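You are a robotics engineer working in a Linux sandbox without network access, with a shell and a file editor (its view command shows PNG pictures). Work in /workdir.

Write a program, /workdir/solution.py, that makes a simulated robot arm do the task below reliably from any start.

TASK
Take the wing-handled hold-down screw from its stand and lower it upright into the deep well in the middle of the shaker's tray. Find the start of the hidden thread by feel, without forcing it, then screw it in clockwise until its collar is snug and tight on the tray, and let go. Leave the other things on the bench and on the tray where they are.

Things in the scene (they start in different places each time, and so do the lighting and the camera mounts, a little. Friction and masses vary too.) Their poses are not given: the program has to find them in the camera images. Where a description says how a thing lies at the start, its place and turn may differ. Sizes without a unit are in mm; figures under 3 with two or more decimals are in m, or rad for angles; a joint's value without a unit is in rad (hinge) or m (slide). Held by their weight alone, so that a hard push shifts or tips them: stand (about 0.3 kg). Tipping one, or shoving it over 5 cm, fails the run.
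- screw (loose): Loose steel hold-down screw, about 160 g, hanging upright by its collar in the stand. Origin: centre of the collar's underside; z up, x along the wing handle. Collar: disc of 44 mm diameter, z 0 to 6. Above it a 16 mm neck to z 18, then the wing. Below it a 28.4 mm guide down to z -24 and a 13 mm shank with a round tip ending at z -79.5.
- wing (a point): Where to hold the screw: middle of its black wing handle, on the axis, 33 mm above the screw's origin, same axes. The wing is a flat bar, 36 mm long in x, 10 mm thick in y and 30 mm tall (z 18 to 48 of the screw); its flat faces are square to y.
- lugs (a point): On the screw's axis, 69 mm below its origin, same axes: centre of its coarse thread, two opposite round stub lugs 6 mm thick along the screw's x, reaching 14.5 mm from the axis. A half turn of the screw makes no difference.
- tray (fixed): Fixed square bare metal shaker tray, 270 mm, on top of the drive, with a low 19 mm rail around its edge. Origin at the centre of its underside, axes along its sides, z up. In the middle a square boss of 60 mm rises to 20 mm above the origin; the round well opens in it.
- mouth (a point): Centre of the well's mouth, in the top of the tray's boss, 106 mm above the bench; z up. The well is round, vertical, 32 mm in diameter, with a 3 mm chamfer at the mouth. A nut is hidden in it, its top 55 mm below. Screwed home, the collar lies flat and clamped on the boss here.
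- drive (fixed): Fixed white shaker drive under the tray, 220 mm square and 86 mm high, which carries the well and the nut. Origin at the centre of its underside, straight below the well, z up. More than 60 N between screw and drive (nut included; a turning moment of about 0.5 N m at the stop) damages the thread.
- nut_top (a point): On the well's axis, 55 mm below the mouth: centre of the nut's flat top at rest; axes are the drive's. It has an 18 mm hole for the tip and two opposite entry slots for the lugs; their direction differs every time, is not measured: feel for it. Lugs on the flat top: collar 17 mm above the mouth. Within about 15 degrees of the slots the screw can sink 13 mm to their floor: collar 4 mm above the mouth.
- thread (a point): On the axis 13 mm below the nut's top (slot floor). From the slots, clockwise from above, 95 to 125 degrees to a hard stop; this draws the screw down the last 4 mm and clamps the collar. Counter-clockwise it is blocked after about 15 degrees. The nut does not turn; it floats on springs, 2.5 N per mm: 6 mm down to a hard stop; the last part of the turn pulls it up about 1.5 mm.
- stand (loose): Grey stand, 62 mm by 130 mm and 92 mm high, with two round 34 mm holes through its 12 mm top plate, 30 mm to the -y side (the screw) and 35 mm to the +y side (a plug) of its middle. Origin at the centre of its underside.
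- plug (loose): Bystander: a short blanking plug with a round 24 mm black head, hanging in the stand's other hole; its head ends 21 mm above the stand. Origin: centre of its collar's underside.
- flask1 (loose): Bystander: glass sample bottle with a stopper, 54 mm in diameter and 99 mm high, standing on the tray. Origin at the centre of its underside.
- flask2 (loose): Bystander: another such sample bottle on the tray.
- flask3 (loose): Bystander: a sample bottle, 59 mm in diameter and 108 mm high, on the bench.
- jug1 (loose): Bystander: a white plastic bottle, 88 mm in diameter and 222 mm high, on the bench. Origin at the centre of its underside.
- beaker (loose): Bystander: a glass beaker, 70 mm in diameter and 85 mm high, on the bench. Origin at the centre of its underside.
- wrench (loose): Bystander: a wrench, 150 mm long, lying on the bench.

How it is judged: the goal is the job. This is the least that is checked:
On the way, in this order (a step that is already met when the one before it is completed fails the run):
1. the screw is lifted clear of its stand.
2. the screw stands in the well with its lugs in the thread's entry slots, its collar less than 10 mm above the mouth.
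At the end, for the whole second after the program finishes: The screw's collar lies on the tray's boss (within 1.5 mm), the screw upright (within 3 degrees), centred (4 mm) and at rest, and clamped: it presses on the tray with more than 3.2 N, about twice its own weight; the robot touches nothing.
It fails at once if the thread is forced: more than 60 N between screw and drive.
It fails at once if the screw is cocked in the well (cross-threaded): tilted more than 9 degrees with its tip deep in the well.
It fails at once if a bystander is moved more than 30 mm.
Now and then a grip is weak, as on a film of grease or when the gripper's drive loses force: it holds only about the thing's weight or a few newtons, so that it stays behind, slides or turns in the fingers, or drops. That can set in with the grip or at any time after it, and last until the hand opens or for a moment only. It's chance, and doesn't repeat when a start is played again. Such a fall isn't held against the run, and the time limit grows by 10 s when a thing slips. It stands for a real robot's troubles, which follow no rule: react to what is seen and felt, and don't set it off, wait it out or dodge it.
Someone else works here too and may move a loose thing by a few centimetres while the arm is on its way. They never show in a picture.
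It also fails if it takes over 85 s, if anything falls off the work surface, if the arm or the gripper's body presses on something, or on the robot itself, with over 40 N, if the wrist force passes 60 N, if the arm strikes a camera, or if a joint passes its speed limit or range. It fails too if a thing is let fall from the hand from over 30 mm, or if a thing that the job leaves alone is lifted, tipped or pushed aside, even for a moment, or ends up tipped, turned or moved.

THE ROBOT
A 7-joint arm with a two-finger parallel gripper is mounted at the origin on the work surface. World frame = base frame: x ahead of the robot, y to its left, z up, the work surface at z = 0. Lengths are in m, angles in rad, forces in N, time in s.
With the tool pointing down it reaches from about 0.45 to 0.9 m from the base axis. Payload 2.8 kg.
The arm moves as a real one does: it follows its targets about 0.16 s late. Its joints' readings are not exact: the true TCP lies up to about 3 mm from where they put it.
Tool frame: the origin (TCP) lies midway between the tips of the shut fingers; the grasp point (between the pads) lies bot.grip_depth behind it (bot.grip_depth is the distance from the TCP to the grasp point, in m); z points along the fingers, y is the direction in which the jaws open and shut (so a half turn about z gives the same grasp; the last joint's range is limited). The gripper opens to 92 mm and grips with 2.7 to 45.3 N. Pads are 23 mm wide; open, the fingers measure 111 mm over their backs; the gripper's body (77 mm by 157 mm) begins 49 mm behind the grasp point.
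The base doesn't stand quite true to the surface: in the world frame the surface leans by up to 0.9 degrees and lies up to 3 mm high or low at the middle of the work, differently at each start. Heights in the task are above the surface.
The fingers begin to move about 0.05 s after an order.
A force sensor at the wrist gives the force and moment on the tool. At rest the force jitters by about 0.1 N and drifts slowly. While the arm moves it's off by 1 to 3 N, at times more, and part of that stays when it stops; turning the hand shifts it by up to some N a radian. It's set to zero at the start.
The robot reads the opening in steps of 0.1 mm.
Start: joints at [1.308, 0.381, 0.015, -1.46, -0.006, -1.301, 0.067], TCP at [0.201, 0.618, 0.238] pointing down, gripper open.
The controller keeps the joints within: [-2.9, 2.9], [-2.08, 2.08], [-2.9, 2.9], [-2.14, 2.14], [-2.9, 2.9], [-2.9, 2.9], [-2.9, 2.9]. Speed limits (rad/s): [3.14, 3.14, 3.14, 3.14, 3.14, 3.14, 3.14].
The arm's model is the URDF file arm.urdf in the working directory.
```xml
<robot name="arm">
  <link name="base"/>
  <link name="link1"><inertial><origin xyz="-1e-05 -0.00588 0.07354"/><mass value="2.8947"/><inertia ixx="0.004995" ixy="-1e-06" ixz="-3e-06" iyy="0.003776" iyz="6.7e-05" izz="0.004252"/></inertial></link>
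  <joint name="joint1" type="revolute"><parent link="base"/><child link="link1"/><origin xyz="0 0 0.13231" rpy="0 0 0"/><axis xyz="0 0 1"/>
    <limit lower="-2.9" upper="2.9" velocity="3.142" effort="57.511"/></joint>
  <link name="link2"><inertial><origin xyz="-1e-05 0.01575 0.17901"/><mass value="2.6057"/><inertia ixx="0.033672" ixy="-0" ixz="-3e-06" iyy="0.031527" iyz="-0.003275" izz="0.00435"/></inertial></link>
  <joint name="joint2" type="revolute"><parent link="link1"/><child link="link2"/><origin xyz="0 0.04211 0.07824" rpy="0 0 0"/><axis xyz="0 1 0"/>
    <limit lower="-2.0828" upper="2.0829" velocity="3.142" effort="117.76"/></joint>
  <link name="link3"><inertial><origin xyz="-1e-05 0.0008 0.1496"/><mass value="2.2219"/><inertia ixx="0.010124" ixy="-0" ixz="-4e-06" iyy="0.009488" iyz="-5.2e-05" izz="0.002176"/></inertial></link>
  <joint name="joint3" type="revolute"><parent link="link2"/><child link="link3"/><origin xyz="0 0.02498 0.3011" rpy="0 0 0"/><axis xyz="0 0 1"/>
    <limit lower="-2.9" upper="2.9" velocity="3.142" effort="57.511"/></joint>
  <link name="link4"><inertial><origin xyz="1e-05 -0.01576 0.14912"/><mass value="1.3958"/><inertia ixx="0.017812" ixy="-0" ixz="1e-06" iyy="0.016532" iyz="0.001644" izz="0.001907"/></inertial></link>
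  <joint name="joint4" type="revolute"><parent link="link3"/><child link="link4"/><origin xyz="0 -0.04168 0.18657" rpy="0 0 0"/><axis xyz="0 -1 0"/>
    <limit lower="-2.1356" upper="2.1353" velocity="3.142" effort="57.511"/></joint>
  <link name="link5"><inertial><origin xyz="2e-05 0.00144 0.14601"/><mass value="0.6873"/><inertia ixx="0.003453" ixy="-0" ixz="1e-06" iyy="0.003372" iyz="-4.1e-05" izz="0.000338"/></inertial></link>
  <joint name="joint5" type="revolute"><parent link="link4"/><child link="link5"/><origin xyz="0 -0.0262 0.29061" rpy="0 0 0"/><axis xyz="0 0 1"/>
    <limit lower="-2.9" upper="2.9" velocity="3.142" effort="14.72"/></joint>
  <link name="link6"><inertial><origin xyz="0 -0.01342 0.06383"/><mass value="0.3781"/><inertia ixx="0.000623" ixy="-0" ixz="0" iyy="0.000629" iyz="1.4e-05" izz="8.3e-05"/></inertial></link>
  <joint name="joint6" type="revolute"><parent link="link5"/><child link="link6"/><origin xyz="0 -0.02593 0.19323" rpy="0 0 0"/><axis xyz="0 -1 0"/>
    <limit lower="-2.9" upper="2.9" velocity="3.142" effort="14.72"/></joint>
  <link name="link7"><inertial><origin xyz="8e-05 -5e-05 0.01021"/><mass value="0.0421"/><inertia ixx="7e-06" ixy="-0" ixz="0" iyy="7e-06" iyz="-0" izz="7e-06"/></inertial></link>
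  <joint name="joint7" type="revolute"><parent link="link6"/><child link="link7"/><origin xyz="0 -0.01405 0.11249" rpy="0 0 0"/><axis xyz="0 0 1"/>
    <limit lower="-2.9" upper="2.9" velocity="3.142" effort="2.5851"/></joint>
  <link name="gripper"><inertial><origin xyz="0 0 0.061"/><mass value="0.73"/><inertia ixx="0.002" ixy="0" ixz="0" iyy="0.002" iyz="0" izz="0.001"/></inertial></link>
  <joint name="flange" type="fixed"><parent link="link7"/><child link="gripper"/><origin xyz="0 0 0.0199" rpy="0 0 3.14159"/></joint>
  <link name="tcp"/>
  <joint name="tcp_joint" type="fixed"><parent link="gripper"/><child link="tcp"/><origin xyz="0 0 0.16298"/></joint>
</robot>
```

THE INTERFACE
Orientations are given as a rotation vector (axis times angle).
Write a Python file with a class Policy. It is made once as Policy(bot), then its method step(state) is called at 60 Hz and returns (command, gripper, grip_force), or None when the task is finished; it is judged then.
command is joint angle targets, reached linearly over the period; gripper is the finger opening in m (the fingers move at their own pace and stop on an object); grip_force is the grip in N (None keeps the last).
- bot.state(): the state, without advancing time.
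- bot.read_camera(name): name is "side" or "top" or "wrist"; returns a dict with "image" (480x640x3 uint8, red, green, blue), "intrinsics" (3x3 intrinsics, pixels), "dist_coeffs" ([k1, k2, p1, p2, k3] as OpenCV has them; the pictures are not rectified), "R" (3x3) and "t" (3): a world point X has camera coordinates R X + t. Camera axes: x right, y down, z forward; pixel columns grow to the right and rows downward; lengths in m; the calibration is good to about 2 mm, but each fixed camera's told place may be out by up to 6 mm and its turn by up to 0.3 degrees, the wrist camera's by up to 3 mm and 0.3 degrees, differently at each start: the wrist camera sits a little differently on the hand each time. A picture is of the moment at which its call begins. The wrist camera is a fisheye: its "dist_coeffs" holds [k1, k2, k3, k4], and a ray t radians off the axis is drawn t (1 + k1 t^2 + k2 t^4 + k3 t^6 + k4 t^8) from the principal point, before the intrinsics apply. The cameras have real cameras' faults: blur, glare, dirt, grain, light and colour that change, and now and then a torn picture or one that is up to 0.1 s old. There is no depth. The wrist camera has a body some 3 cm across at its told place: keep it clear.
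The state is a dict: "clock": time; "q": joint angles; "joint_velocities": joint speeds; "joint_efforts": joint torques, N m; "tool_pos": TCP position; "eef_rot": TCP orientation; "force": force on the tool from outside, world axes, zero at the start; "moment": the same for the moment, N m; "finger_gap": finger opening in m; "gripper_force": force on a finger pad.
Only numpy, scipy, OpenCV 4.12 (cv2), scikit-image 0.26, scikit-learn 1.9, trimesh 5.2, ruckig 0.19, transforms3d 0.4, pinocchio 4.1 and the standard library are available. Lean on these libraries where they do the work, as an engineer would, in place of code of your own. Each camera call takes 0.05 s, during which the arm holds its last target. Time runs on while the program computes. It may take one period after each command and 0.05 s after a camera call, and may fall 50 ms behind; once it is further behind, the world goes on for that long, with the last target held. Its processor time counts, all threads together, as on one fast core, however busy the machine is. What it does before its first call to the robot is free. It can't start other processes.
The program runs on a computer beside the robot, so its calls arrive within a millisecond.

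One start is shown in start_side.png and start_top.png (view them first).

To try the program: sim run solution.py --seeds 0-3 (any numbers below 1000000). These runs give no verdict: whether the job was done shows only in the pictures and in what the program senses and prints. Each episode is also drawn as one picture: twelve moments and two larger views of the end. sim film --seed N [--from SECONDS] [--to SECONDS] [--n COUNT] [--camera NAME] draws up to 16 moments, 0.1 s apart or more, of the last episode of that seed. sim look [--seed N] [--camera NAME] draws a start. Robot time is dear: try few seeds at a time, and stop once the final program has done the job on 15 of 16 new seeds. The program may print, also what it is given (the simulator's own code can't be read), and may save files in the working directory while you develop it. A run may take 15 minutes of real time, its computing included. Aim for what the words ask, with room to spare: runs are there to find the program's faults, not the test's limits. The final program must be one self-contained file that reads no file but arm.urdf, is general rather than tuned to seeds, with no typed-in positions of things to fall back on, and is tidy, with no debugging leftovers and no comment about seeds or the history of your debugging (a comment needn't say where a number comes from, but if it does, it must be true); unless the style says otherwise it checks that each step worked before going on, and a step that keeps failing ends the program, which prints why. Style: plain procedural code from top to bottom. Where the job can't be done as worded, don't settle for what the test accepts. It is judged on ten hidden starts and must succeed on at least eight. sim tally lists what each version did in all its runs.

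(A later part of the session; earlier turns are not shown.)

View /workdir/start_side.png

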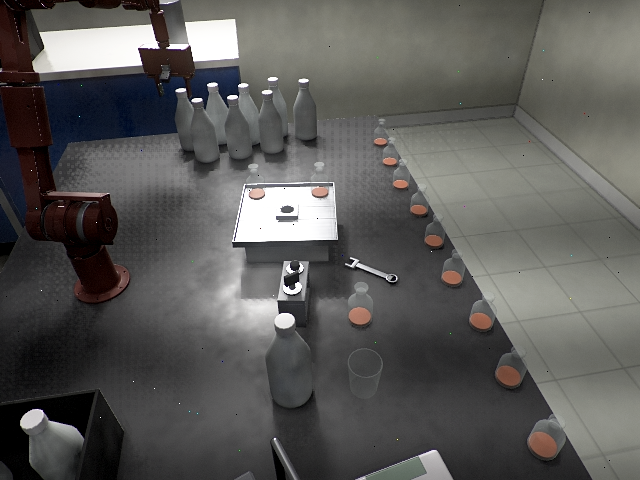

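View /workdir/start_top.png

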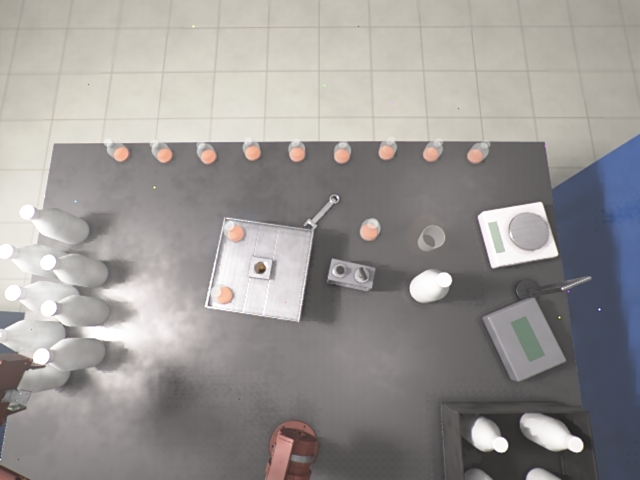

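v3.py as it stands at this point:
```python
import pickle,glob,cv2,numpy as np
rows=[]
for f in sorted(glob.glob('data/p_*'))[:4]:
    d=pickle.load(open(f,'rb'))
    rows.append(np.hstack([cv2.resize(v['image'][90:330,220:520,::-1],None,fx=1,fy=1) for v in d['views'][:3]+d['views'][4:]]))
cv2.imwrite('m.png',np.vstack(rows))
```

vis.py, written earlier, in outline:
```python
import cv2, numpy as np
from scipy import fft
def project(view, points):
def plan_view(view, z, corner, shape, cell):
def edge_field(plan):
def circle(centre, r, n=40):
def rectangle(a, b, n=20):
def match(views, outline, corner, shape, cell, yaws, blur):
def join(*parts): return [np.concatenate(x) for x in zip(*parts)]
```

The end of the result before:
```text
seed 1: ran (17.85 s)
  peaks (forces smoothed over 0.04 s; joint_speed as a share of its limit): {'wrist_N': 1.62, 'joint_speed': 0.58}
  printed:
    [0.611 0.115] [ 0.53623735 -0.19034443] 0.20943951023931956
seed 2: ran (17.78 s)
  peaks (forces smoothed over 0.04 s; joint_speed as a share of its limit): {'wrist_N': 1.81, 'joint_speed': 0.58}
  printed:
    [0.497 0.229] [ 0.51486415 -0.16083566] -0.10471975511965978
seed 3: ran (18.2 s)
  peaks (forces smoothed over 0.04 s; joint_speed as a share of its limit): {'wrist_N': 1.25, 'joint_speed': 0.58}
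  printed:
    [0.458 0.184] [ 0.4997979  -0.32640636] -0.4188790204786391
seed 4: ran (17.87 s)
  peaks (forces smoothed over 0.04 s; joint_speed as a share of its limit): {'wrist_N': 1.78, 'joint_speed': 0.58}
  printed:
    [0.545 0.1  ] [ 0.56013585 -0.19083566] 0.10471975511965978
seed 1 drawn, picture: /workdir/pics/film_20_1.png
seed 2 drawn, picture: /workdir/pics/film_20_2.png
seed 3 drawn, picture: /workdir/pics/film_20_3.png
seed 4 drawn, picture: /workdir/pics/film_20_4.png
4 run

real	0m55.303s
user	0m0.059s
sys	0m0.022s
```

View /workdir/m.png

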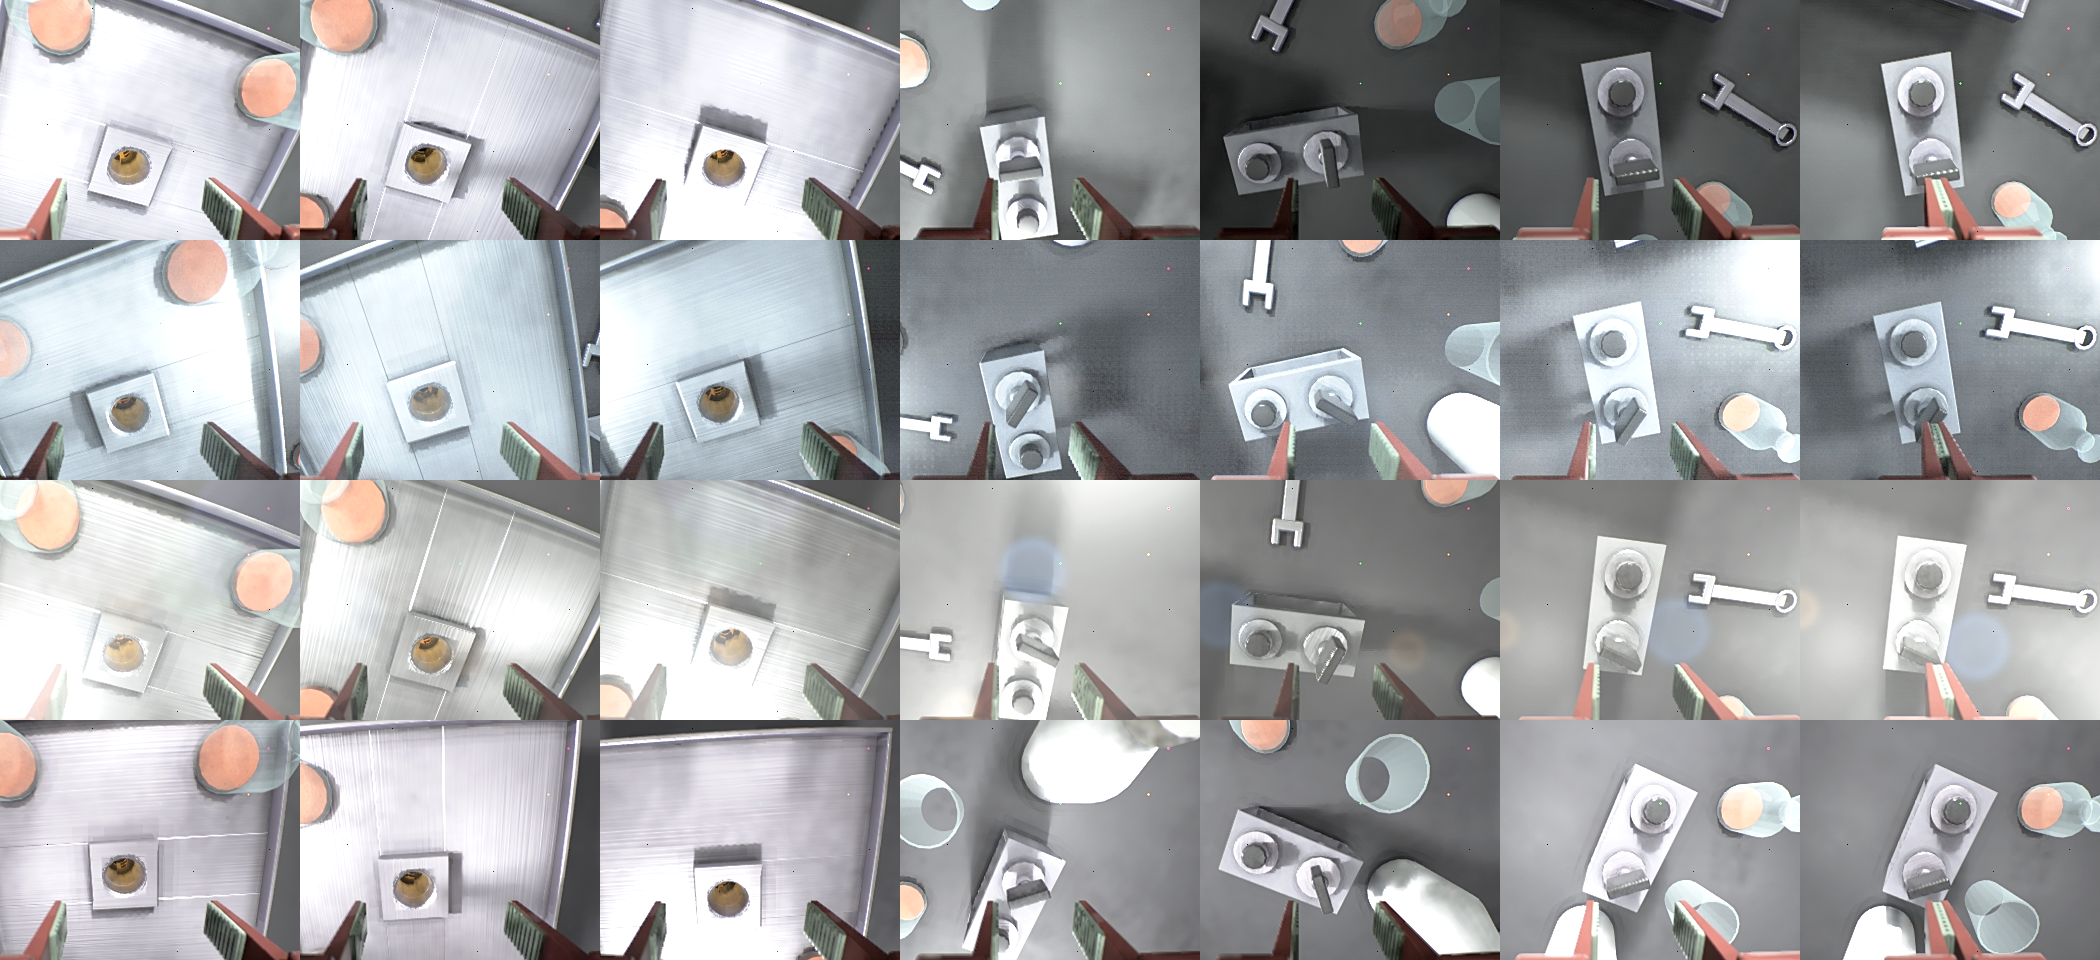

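```bash
cd /workdir; cat > v3.py <<'E'
import pickle,glob,cv2,numpy as np
rows=[]
for f in sorted(glob.glob('data/p_*'))[:4]:
    d=pickle.load(open(f,'rb'))
    rows.append(np.hstack([cv2.resize(d['views'][i]['image'][195:305,295:405,::-1],None,fx=3,fy=3,interpolation=cv2.INTER_CUBIC) for i in (0,1,2,4,5,6)]))
cv2.imwrite('m.png',np.vstack(rows))
E
python v3.py; python -c "import matplotlib; print(matplotlib.__version__)"
cat > plot.py <<'E'
import cv2,numpy as np
def plot(t,panels,fn='m2.png',W=1700,H=190):
    out=[]
    for name,Y in panels:
        Y=np.array(Y).reshape(len(t),-1);im=np.full((H,W,3),255,'u1');lo,hi=Y.min(),Y.max()+1e-9
        X=60+(t-t[0])/(t[-1]-t[0])*(W-70)
        for s in np.arange(np.ceil(t[0]),t[-1]):
            x=int(60+(s-t[0])/(t[-1]-t[0])*(W-70));cv2.line(im,(x,0),(x,H),(230,230,230));cv2.putText(im,'%d'%s,(x,H-2),0,.35,(0,0,0))
        for v in np.linspace(lo,hi,5):
            y=int(H-15-(v-lo)/(hi-lo)*(H-25));cv2.line(im,(60,y),(W,y),(230,230,230));cv2.putText(im,'%.3g'%v,(0,y+3),0,.4,(0,0,0))
        for k in range(Y.shape[1]):
            cv2.polylines(im,[np.c_[X,H-15-(Y[:,k]-lo)/(hi-lo)*(H-25)].astype('i4')],False,[(0,0,255),(0,160,0),(255,0,0),(0,0,0),(200,0,200),(0,200,200),(200,200,0)][k])
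        cv2.putText(im,name,(70,14),0,.5,(0,0,0));out.append(im)
    cv2.imwrite(fn,np.vstack(out))
E
cat > v4.py <<'E'
import pickle,glob,numpy as np
from plot import plot
d=pickle.load(open(sorted(glob.glob('data/p_*'))[0],'rb'));L=d['log']
g=lambda k:np.array([l[0][k] for l in L]);P=np.array([l[1] for l in L])
plot(g('clock'),[('pos',g('tool_pos')),('yaw',P[:,3]),('err mm',np.clip((g('tool_pos')-P[:,:3])*1e3,-4,4)),('qerr',np.clip(g('q')-np.array([l[2][0] for l in L]),-.008,.008)),('F',g('force')),('M',g('moment')),('gap',g('finger_gap'))])
E
python v4.py
```

View /workdir/m.png

View /workdir/m2.png

```text
Traceback (most recent call last):
  File "<string>", line 1, in <module>
    import matplotlib; print(matplotlib.__version__)
    ^^^^^^^^^^^^^^^^^
ModuleNotFoundError: No module named 'matplotlib'
```

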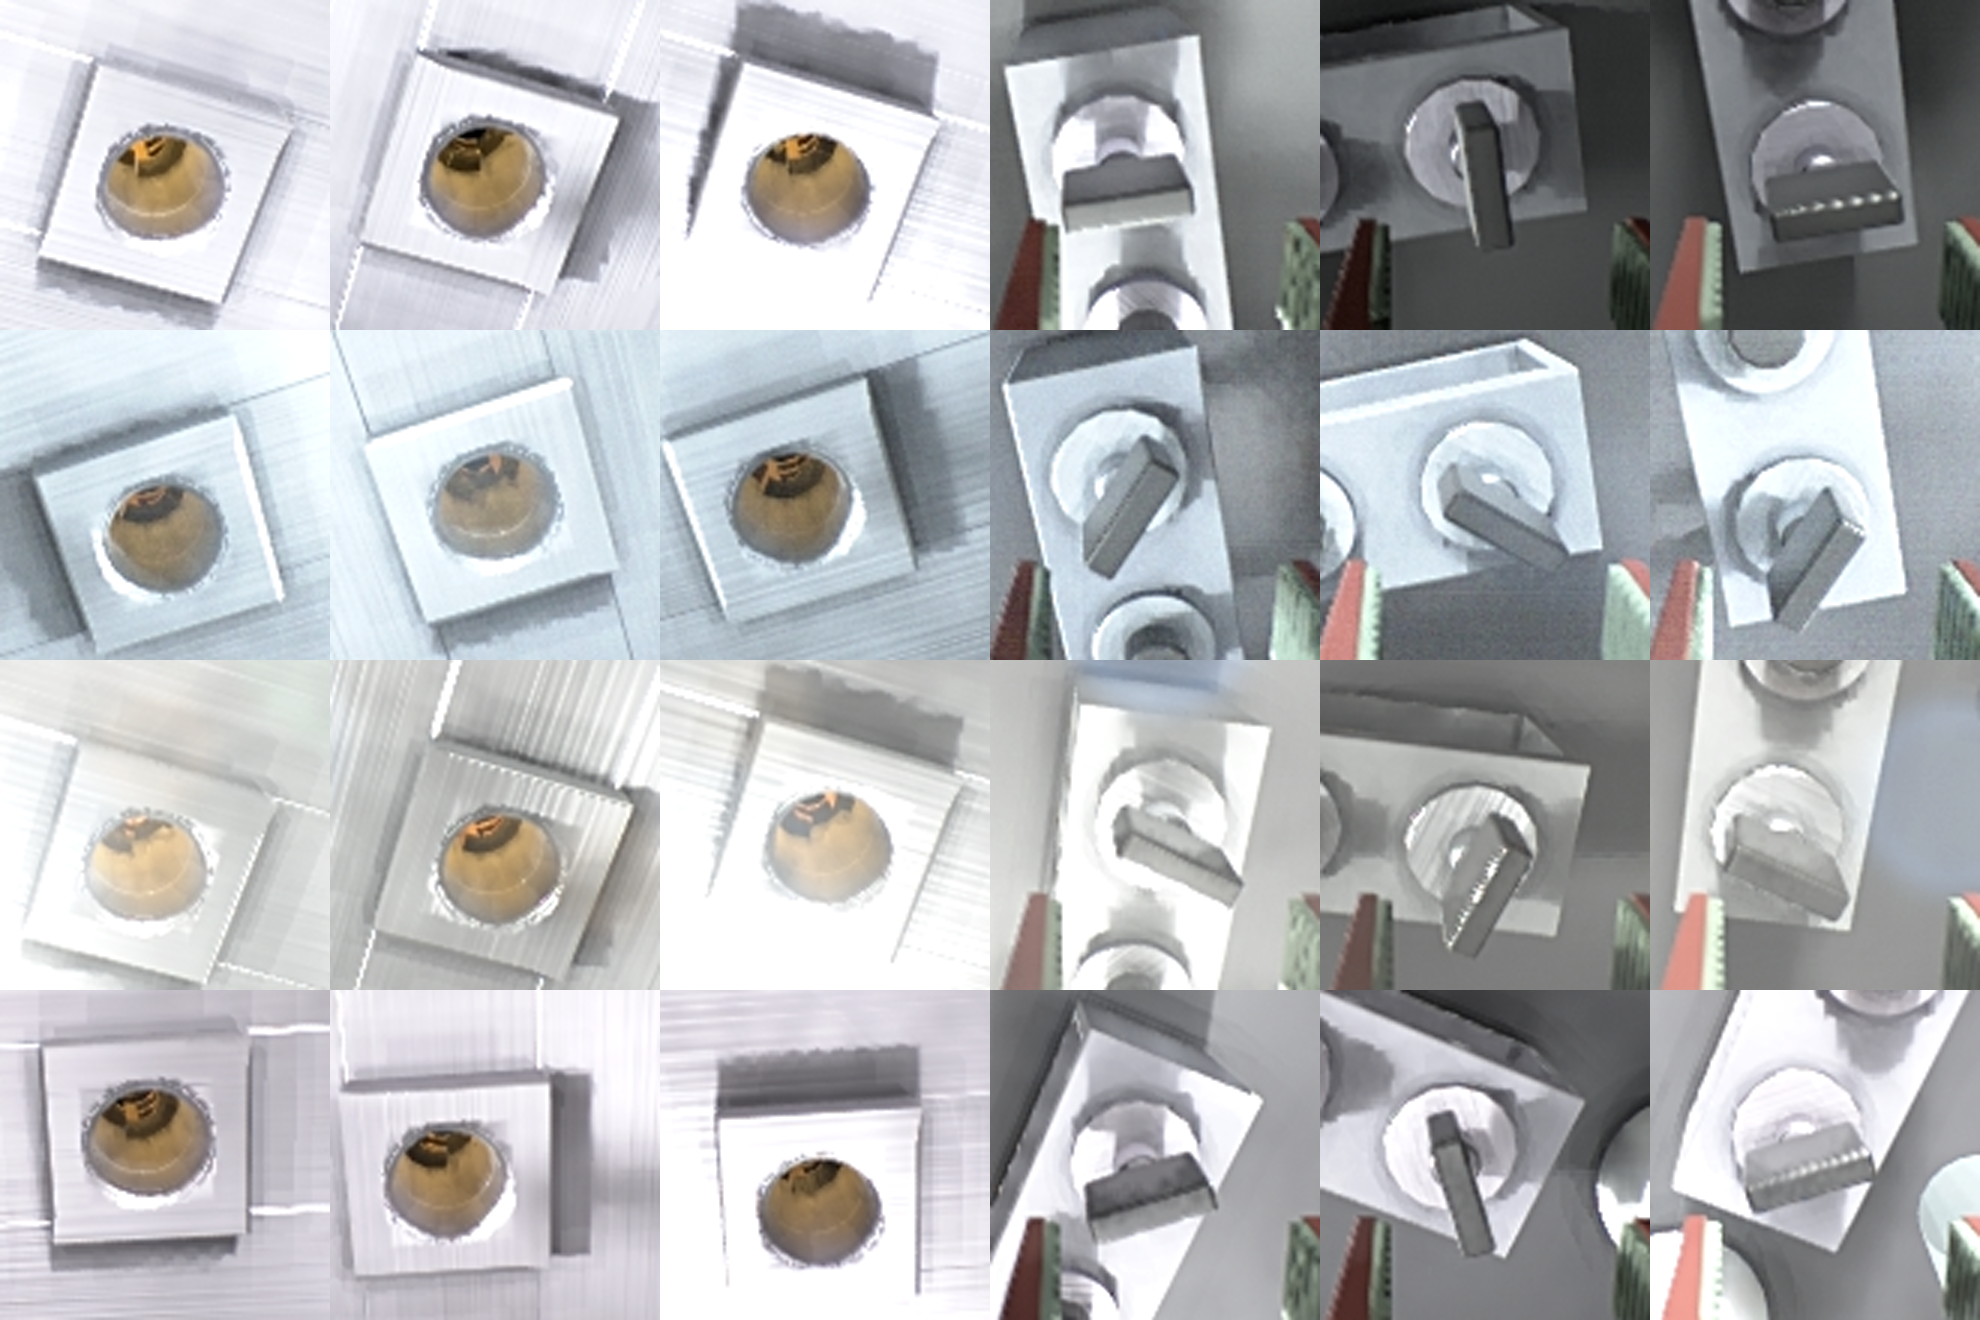

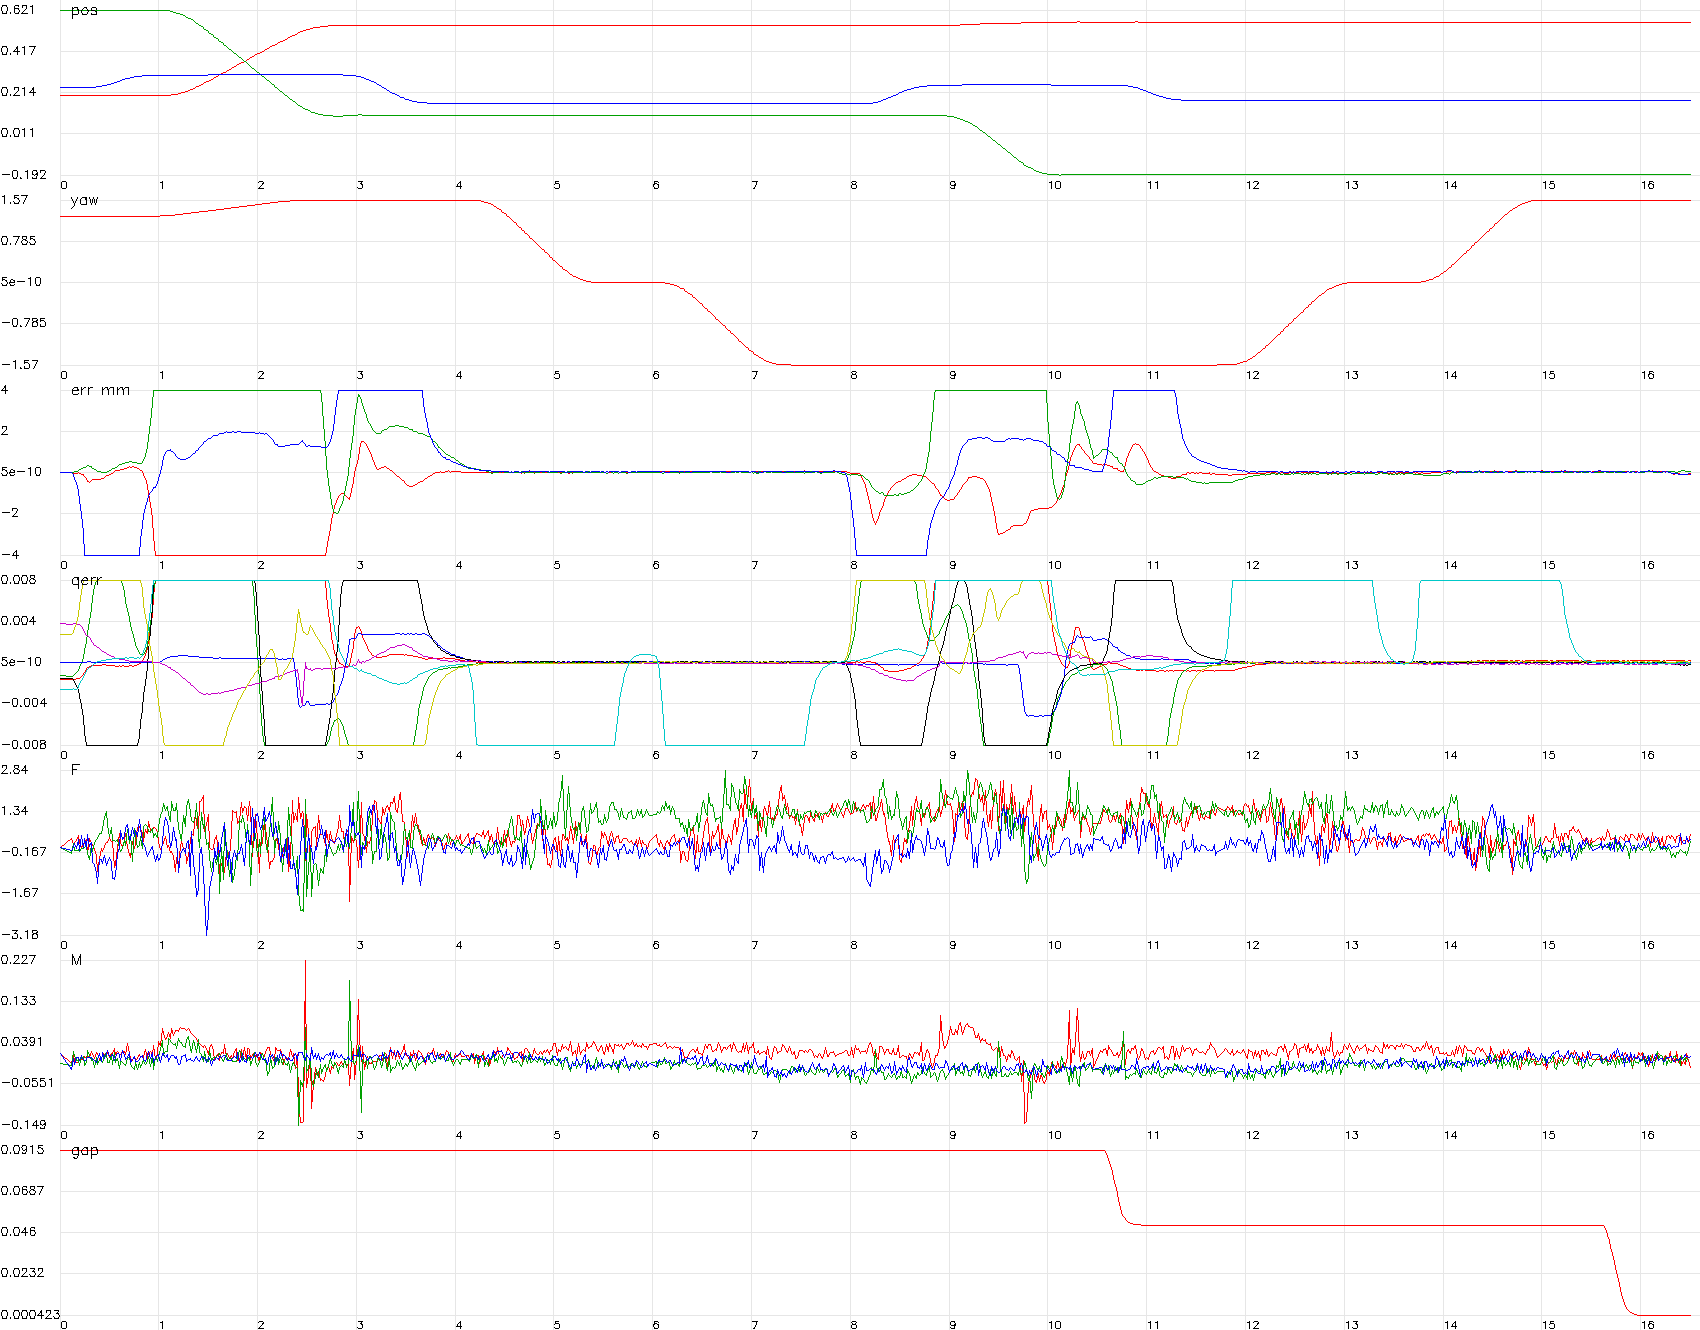

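```bash
cd /workdir; cat > fit.py <<'E'
from vis import *
from scipy.optimize import least_squares
from scipy.spatial.transform import Rotation
def ring(x,y,z,r,n=40,sign=0):
    a=2*np.pi*np.arange(n)/n
    out=np.c_[np.cos(a),np.sin(a),0*a]
    return np.c_[[x,y,z]+r*out,out,np.full(n,sign)]
def line(a,b,out,n,sign=0):
    s=(np.arange(n)[:,None]+1)/(n+1)
    return np.c_[np.array(a)+s*(np.array(b)-a),np.tile(out,(n,1)),np.full(n,sign)]
def rect(a,b,z,n,sign=0):
    return np.vstack([line([s*a/2,-b/2,z],[s*a/2,b/2,z],[s,0,0],n,sign) for s in(1,-1)]+[line([-a/2,s*b/2,z],[a/2,s*b/2,z],[0,s,0],n,sign) for s in(1,-1)])
# rows: point(3), tangent(3), sign
def tang(e):
    e=e.copy();e[:,3:6]=np.c_[-e[:,4],e[:,3],0*e[:,3]];return e
def rz(a): return Rotation.from_rotvec([0,0,a]).as_matrix()
def place(pose,p): return p@rz(pose[3]).T+pose[:3]
def well_edges(eye): return tang(np.vstack([ring(0,0,-.003,.016,60,1)]))
def boss_edges(eye): return tang(np.vstack([ring(0,0,-.003,.016,60,1),rect(.06,.06,0,10)]))
def tray_edges(eye): return tang(np.vstack([ring(0,0,-.003,.016,60,1),rect(.27,.27,-.001,20)]))
def stand_edges(eye): return tang(rect(.062,.13,0,16))
WC=np.array([0,0,.033]);WH=np.array([.018,.005,.015])
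def wing_edges(eye):
    rows=[]
    for k in range(3):
        i,j=(k+1)%3,(k+2)%3
        for si in(1,-1):
            for sj in(1,-1):
                fi=si*(eye-WC)[i]>WH[i];fj=sj*(eye-WC)[j]>WH[j]
                if fi!=fj:
                    n=int(WH[k]/.0012);e=np.zeros((n,7));e[:,:3]=WC
                    e[:,i]+=si*WH[i];e[:,j]+=sj*WH[j];e[:,k]+=np.linspace(-.8,.8,n)*WH[k]
                    e[:,3+k]=si*sj*(1 if fi else -1);e[:,6]=1;rows.append(e)
    return np.vstack(rows)
def hidden(p,eye):
    d=eye-p;a=(WC-WH-.002-p)/d;b=(WC+WH+.002-p)/d
    return np.minimum(a,b).max(1)<np.maximum(a,b).min(1)
def collar_edges(eye):
    e=tang(ring(0,0,.006,.022,60));return e[~hidden(e[:,:3],eye)]
def screw_edges(eye): return np.vstack([collar_edges(eye),wing_edges(eye)])
def remount(view,m):
    R=Rotation.from_rotvec(m[3:]).as_matrix()
    return dict(view,R=R@view['R'],t=R@view['t']+m[:3])
def eye_of(v,pose): return rz(-pose[3])@(-v['R'].T@v['t']-pose[:3])
def profiles(v,model,pose,offs):
    e=model(eye_of(v,pose))
    uv=project(v,place(pose,e[:,:3]));t=project(v,place(pose,e[:,:3]+1e-4*e[:,3:6]))-uv
    n=np.c_[-t[:,1],t[:,0]]/np.linalg.norm(t,axis=1)[:,None]
    at=(uv[:,None]+offs[:,None]*n[:,None]).astype('f4')
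    g=cv2.remap(v['grad'],at,None,cv2.INTER_LINEAR)
    across=(g*n[:,None]).sum(2);s=np.where(e[:,6:]!=0,np.maximum(across*e[:,6:],0),abs(across))
    return e,uv,n,s*across**2/((g*g).sum(2)+1e-6)
def fit(views,bodies,mount=np.zeros(6),reach=(4,3,2,1.5,1,1),sm=np.r_[[.002]*3,[.003]*3]):
    x0=np.r_[mount,np.concatenate([p for _,p in bodies])];x=x0.copy()
    sig=np.r_[sm,np.tile([.02,.02,.01,.5],len(bodies))]
    for rch in reach:
        offs=np.arange(-2*rch,2*rch+.01,.25);obs=[]
        for v in views:
            for k,(model,_) in enumerate(bodies):
                e,uv,n,s=profiles(remount(v,x[:6]),model,x[6+4*k:10+4*k],offs)
                peak=np.zeros_like(s);peak[:,1:-1]=s[:,1:-1]*((s[:,1:-1]>=s[:,2:])&(s[:,1:-1]>s[:,:-2]))
                i=(peak*np.exp(-.5*(offs/rch)**2)).argmax(1);h=peak[np.arange(len(i)),i]
                obs.append((v,k,e[:,:3],uv+n*offs[i,None],n,h/(h+4)))
        def res(x):
            return np.concatenate([w*((project(remount(v,x[:6]),place(x[6+4*k:10+4*k],p))-uv)*n).sum(1) for v,k,p,uv,n,w in obs]+[(x-x0)/sig*.7])
        x=least_squares(res,x,x_scale=sig,loss='soft_l1',f_scale=.4,max_nfev=4).x
    sup=[round(float(np.mean((w>.4)&(abs(((project(remount(v,x[:6]),place(x[6+4*k:10+4*k],p))-uv)*n).sum(1))<.8))),2) for v,k,p,uv,n,w in obs]
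    return x[:6],x[6:].reshape(-1,4),sup
def prepw(v):
    g=v['grey']=cv2.cvtColor(v['image'],cv2.COLOR_RGB2GRAY).astype('f4')
    g=cv2.GaussianBlur(g,(0,0),.7)
    v['grad']=np.dstack(cv2.spatialGradient(g.astype('u1'))).astype('f4')/8
    return v
def score(views,model,pose):
    s=np.concatenate([profiles(v,model,pose,np.arange(-1.5,1.6,.75))[3].max(1) for v in views]);return np.mean(s/(s+8))
def draw(v,bodies,c,k=4,h=48):
    u=project(v,c[None,:3]+[0,0,.01])[0].astype(int);im=cv2.resize(v['image'][u[1]-h:u[1]+h,u[0]-h:u[0]+h,::-1],None,fx=k,fy=k,interpolation=cv2.INTER_CUBIC)
    for m,p in bodies:
        for q in (project(v,place(p,m(eye_of(v,p))[:,:3]))-u+h+.5)*k-.5: cv2.circle(im,tuple(np.rint(q).astype(int)),1,(0,0,255),-1)
    return im
E
cat > v5.py <<'E'
from fit import *
import pickle,glob,time
np.set_printoptions(suppress=True,precision=1,linewidth=200)
rows=[]
for f in sorted(glob.glob('data/p_*'))[:4]:
    d=pickle.load(open(f,'rb'));V=[prepw(v) for v in d['views']];print(f)
    p=np.r_[d['well'],.106,d['tyaw']]
    for m in(well_edges,boss_edges,tray_edges):
        t=time.time();mo,P,s=fit(V[:3],[(m,p)]);print(m.__name__,mo*1e3,P*1e3,s,round(time.time()-t,2))
    row=[draw(remount(v,mo),[(tray_edges,P[0]),(boss_edges,P[0])],P[0],3,50) for v in V[:3]]
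    W=[remount(v,mo) for v in V[4:7]]
    c=complex(*d['screw'])+.03j*np.exp(1j*d['syaw']);sp=np.array([c.real,c.imag,.092,d['syaw']])
    mo2,S,s=fit(V[4:7],[(stand_edges,sp)],mo,reach=(6,4,3,2,1,1));print('stand',mo2*1e3,S*1e3,s)
    W=[remount(v,mo2) for v in V[4:7]]
    p=place(S[0],np.array([0,-.03,0]));ys=np.radians(np.arange(-90,90,6));sc=[score(W,wing_edges,np.r_[p,y]) for y in ys];print(p*1e3,max(sc),np.median(sc))
    q=place(S[0],np.array([0,.035,0]));print('plug',max(score(W,wing_edges,np.r_[q,y]) for y in ys))
    p=np.r_[p,ys[np.argmax(sc)]]
    for m in(collar_edges,wing_edges,screw_edges):
        mo3,P,s=fit(V[4:7],[(m,p)],mo2,reach=(3,2,1.5,1,1));print(m.__name__,mo3*1e3,P*1e3,s)
    mo3,P,s=fit(V[4:7],[(screw_edges,p),(stand_edges,S[0])],mo2,reach=(3,2,1.5,1,1));print('both',mo3*1e3,P.ravel()*1e3,s)
    row+=[draw(remount(v,mo3),[(screw_edges,P[0]),(stand_edges,P[1])],P[0],3,50) for v in V[4:7]]
    rows.append(np.hstack(row))
cv2.imwrite('m.png',np.vstack(rows))
E
python v5.py
```

View /workdir/m.png

```text
data/p_1799217010350714533.pkl
well_edges [ -2.  -12.7  -0.7   0.2  -0.1   0.1] [[ 546.9  100.6  137.  -314.1]] [0.77, 0.73, 0.5] 0.08
boss_edges [ 0.5 -4.  -0.6 -0.4 -0.7 -0.3] [[ 546.3  100.2  114.7 -294.6]] [0.54, 0.51, 0.39] 0.13
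tray_edges [ -1.5  -5.2  -0.3 -22.    8.4   0.6] [[ 546.2   99.8  104.8 -301. ]] [0.39, 0.27, 0.25] 0.14
stand [ -0.8  -7.   -0.5 -22.1   8.8   0.6] [[ 561.5 -163.    92.3  167.1]] [0.92, 0.7, 0.72]
[ 566.5 -192.6   92.3] 0.7052818302527044 0.2203355071262331
plug 0.2270942422988479
collar_edges [ -0.   -5.   -0.  -22.6   9.1   0.6] [[ 566.6 -192.1   84.9  238.3]] [1.0, 1.0, 0.87]
wing_edges [ -0.6  -2.9   0.1 -21.9  13.7   1.1] [[ 566.9 -193.    81.   195.1]] [0.74, 0.76, 0.82]
screw_edges [  0.1  -3.2   0.  -18.5   8.4   0.4] [[ 566.8 -192.8   83.7  200.3]] [0.83, 0.76, 0.83]
both [-0.  -3.3 -0.3 -5.5  5.2  0. ] [ 566.5 -192.6   92.1  220.5  561.4 -162.4   94.2  167.2] [0.26, 0.88, 0.65, 0.95, 0.56, 0.92]
data/p_1799217011595290707.pkl
well_edges [-2.1 -4.9 -0.9  2.9 -0.6 -0.1] [[615.9 110.8 123.7 287.3]] [0.78, 0.4, 0.78] 0.09
boss_edges [-1.  -0.9 -0.3 -0.8 -0.3  0. ] [[615.8 110.3 107.3 317.1]] [0.51, 0.42, 0.48] 0.12
tray_edges [-0.3  1.8  0.3 -1.3  1.4  0.5] [[614.6 110.3 105.6 320.2]] [0.43, 0.43, 0.5] 0.14
stand [-0.9  1.2  0.1 -0.   1.8  0.6] [[ 532.1 -159.1   92.1  203.7]] [0.52, 0.44, 0.44]
[ 538.1 -188.5   92.1] 0.3274085802088541 0.22790001473465704
plug 0.18566042714970674
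collar_edges [-1.4  2.5  0.4 -0.9  1.5  0.7] [[ 540.  -194.2   91.1 1226.4]] [0.51, 0.38, 0.62]
wing_edges [-0.2  0.6  0.1  0.2  1.6  0.5] [[ 536.7 -189.8   86.4 1097.2]] [0.39, 0.52, 0.39]
screw_edges [0.6 7.1 0.7 0.2 1.2 0.4] [[ 539.  -192.5   79.9 1094. ]] [0.32, 0.4, 0.4]
both [-0.6  1.8  0.3  1.   1.7  0.6] [ 538.7 -190.9   92.6 1122.9  531.6 -156.4   91.2  205.9] [0.28, 0.47, 0.28, 0.53, 0.33, 0.41]
data/p_1799217012824512118.pkl
well_edges [-0.3 -5.4 -0.6  2.5  0.5  0.1] [[ 494.1  226.   128.  -261.8]] [0.48, 0.65, 0.75] 0.08
boss_edges [ 0.1 -5.  -0.6  0.5 -0.2 -0.2] [[ 494.3  225.9  125.9 -242. ]] [0.48, 0.48, 0.62] 0.12
tray_edges [0.6 0.2 0.1 0.9 2.1 0.3] [[ 494.7  227.   105.1 -285.7]] [0.41, 0.44, 0.45] 0.11
stand [ 0.5 -0.5 -0.1 -1.7  3.4  0.6] [[ 511.9 -132.5   92.8 -115.3]] [0.72, 0.8, 0.83]
[ 508.5 -162.3   92.8] 0.5650557417064888 0.18755965387292595
plug 0.2536151338255066
collar_edges [ 1.7  2.2  0.4 -2.3  3.8  0.7] [[ 507.6 -162.2   82.6 -417.7]] [0.9, 0.89, 0.91]
wing_edges [ 2.9  3.9  1.7 -4.   4.1  0.7] [[ 508.2 -163.3   77.5 -408.3]] [0.32, 0.37, 0.44]
screw_edges [ 4.4  3.2  0.5 -1.5 -6.3 -0. ] [[ 507.3 -162.6   80.2 -481.3]] [0.66, 0.66, 0.78]
both [ 1.  -0.2  0.1 -2.4  3.   0.5] [ 507.2 -161.9   90.6 -504.   511.8 -132.1   91.9 -120.2] [0.6, 0.72, 0.61, 0.88, 0.53, 0.95]
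data/p_1799217014189042688.pkl
well_edges [-0.5 -5.1 -0.6  0.8  0.1  0. ] [[456.4 194.2 119.2  96. ]] [0.43, 0.53, 0.53] 0.11
boss_edges [ 2.1  2.1  0.5 -0.1  0.5  0. ] [[456.4 185.3  94.7  58. ]] [0.33, 0.2, 0.32] 0.12
tray_edges [ 1.4 -1.4 -0.2 -3.1  0.4 -0. ] [[458.1 193.5 103.5  57.2]] [0.34, 0.4, 0.39] 0.12
stand [ 1.3 -1.5 -0.1 -3.1  0.3 -0. ] [[ 512.9 -294.    91.2 -407. ]] [0.5, 0.8, 0.2]
[ 501.1 -321.6   91.2] 0.6489905889428931 0.24042460269463636
plug 0.23431491355008582
collar_edges [ 1.8 -0.6  0.2 -3.4  0.5 -0. ] [[ 499.9 -321.3   81.8  238.5]] [1.0, 0.9, 0.97]
wing_edges [ 2.1  0.7  0.4 -7.   1.1  0.1] [[ 499.5 -321.8   77.8  311.4]] [0.71, 0.87, 0.81]
screw_edges [ 2.3  1.1  0.4 -0.5 -0.5 -0.3] [[ 499.8 -321.6   79.9  303.3]] [0.86, 0.86, 0.73]
both [ 1.3 -2.3 -0.1 -2.7  0.3 -0.1] [ 499.2 -321.8   86.6  306.8  512.5 -293.7   90.  -407.5] [0.52, 0.53, 0.81, 0.73, 0.45, 0.67]
```

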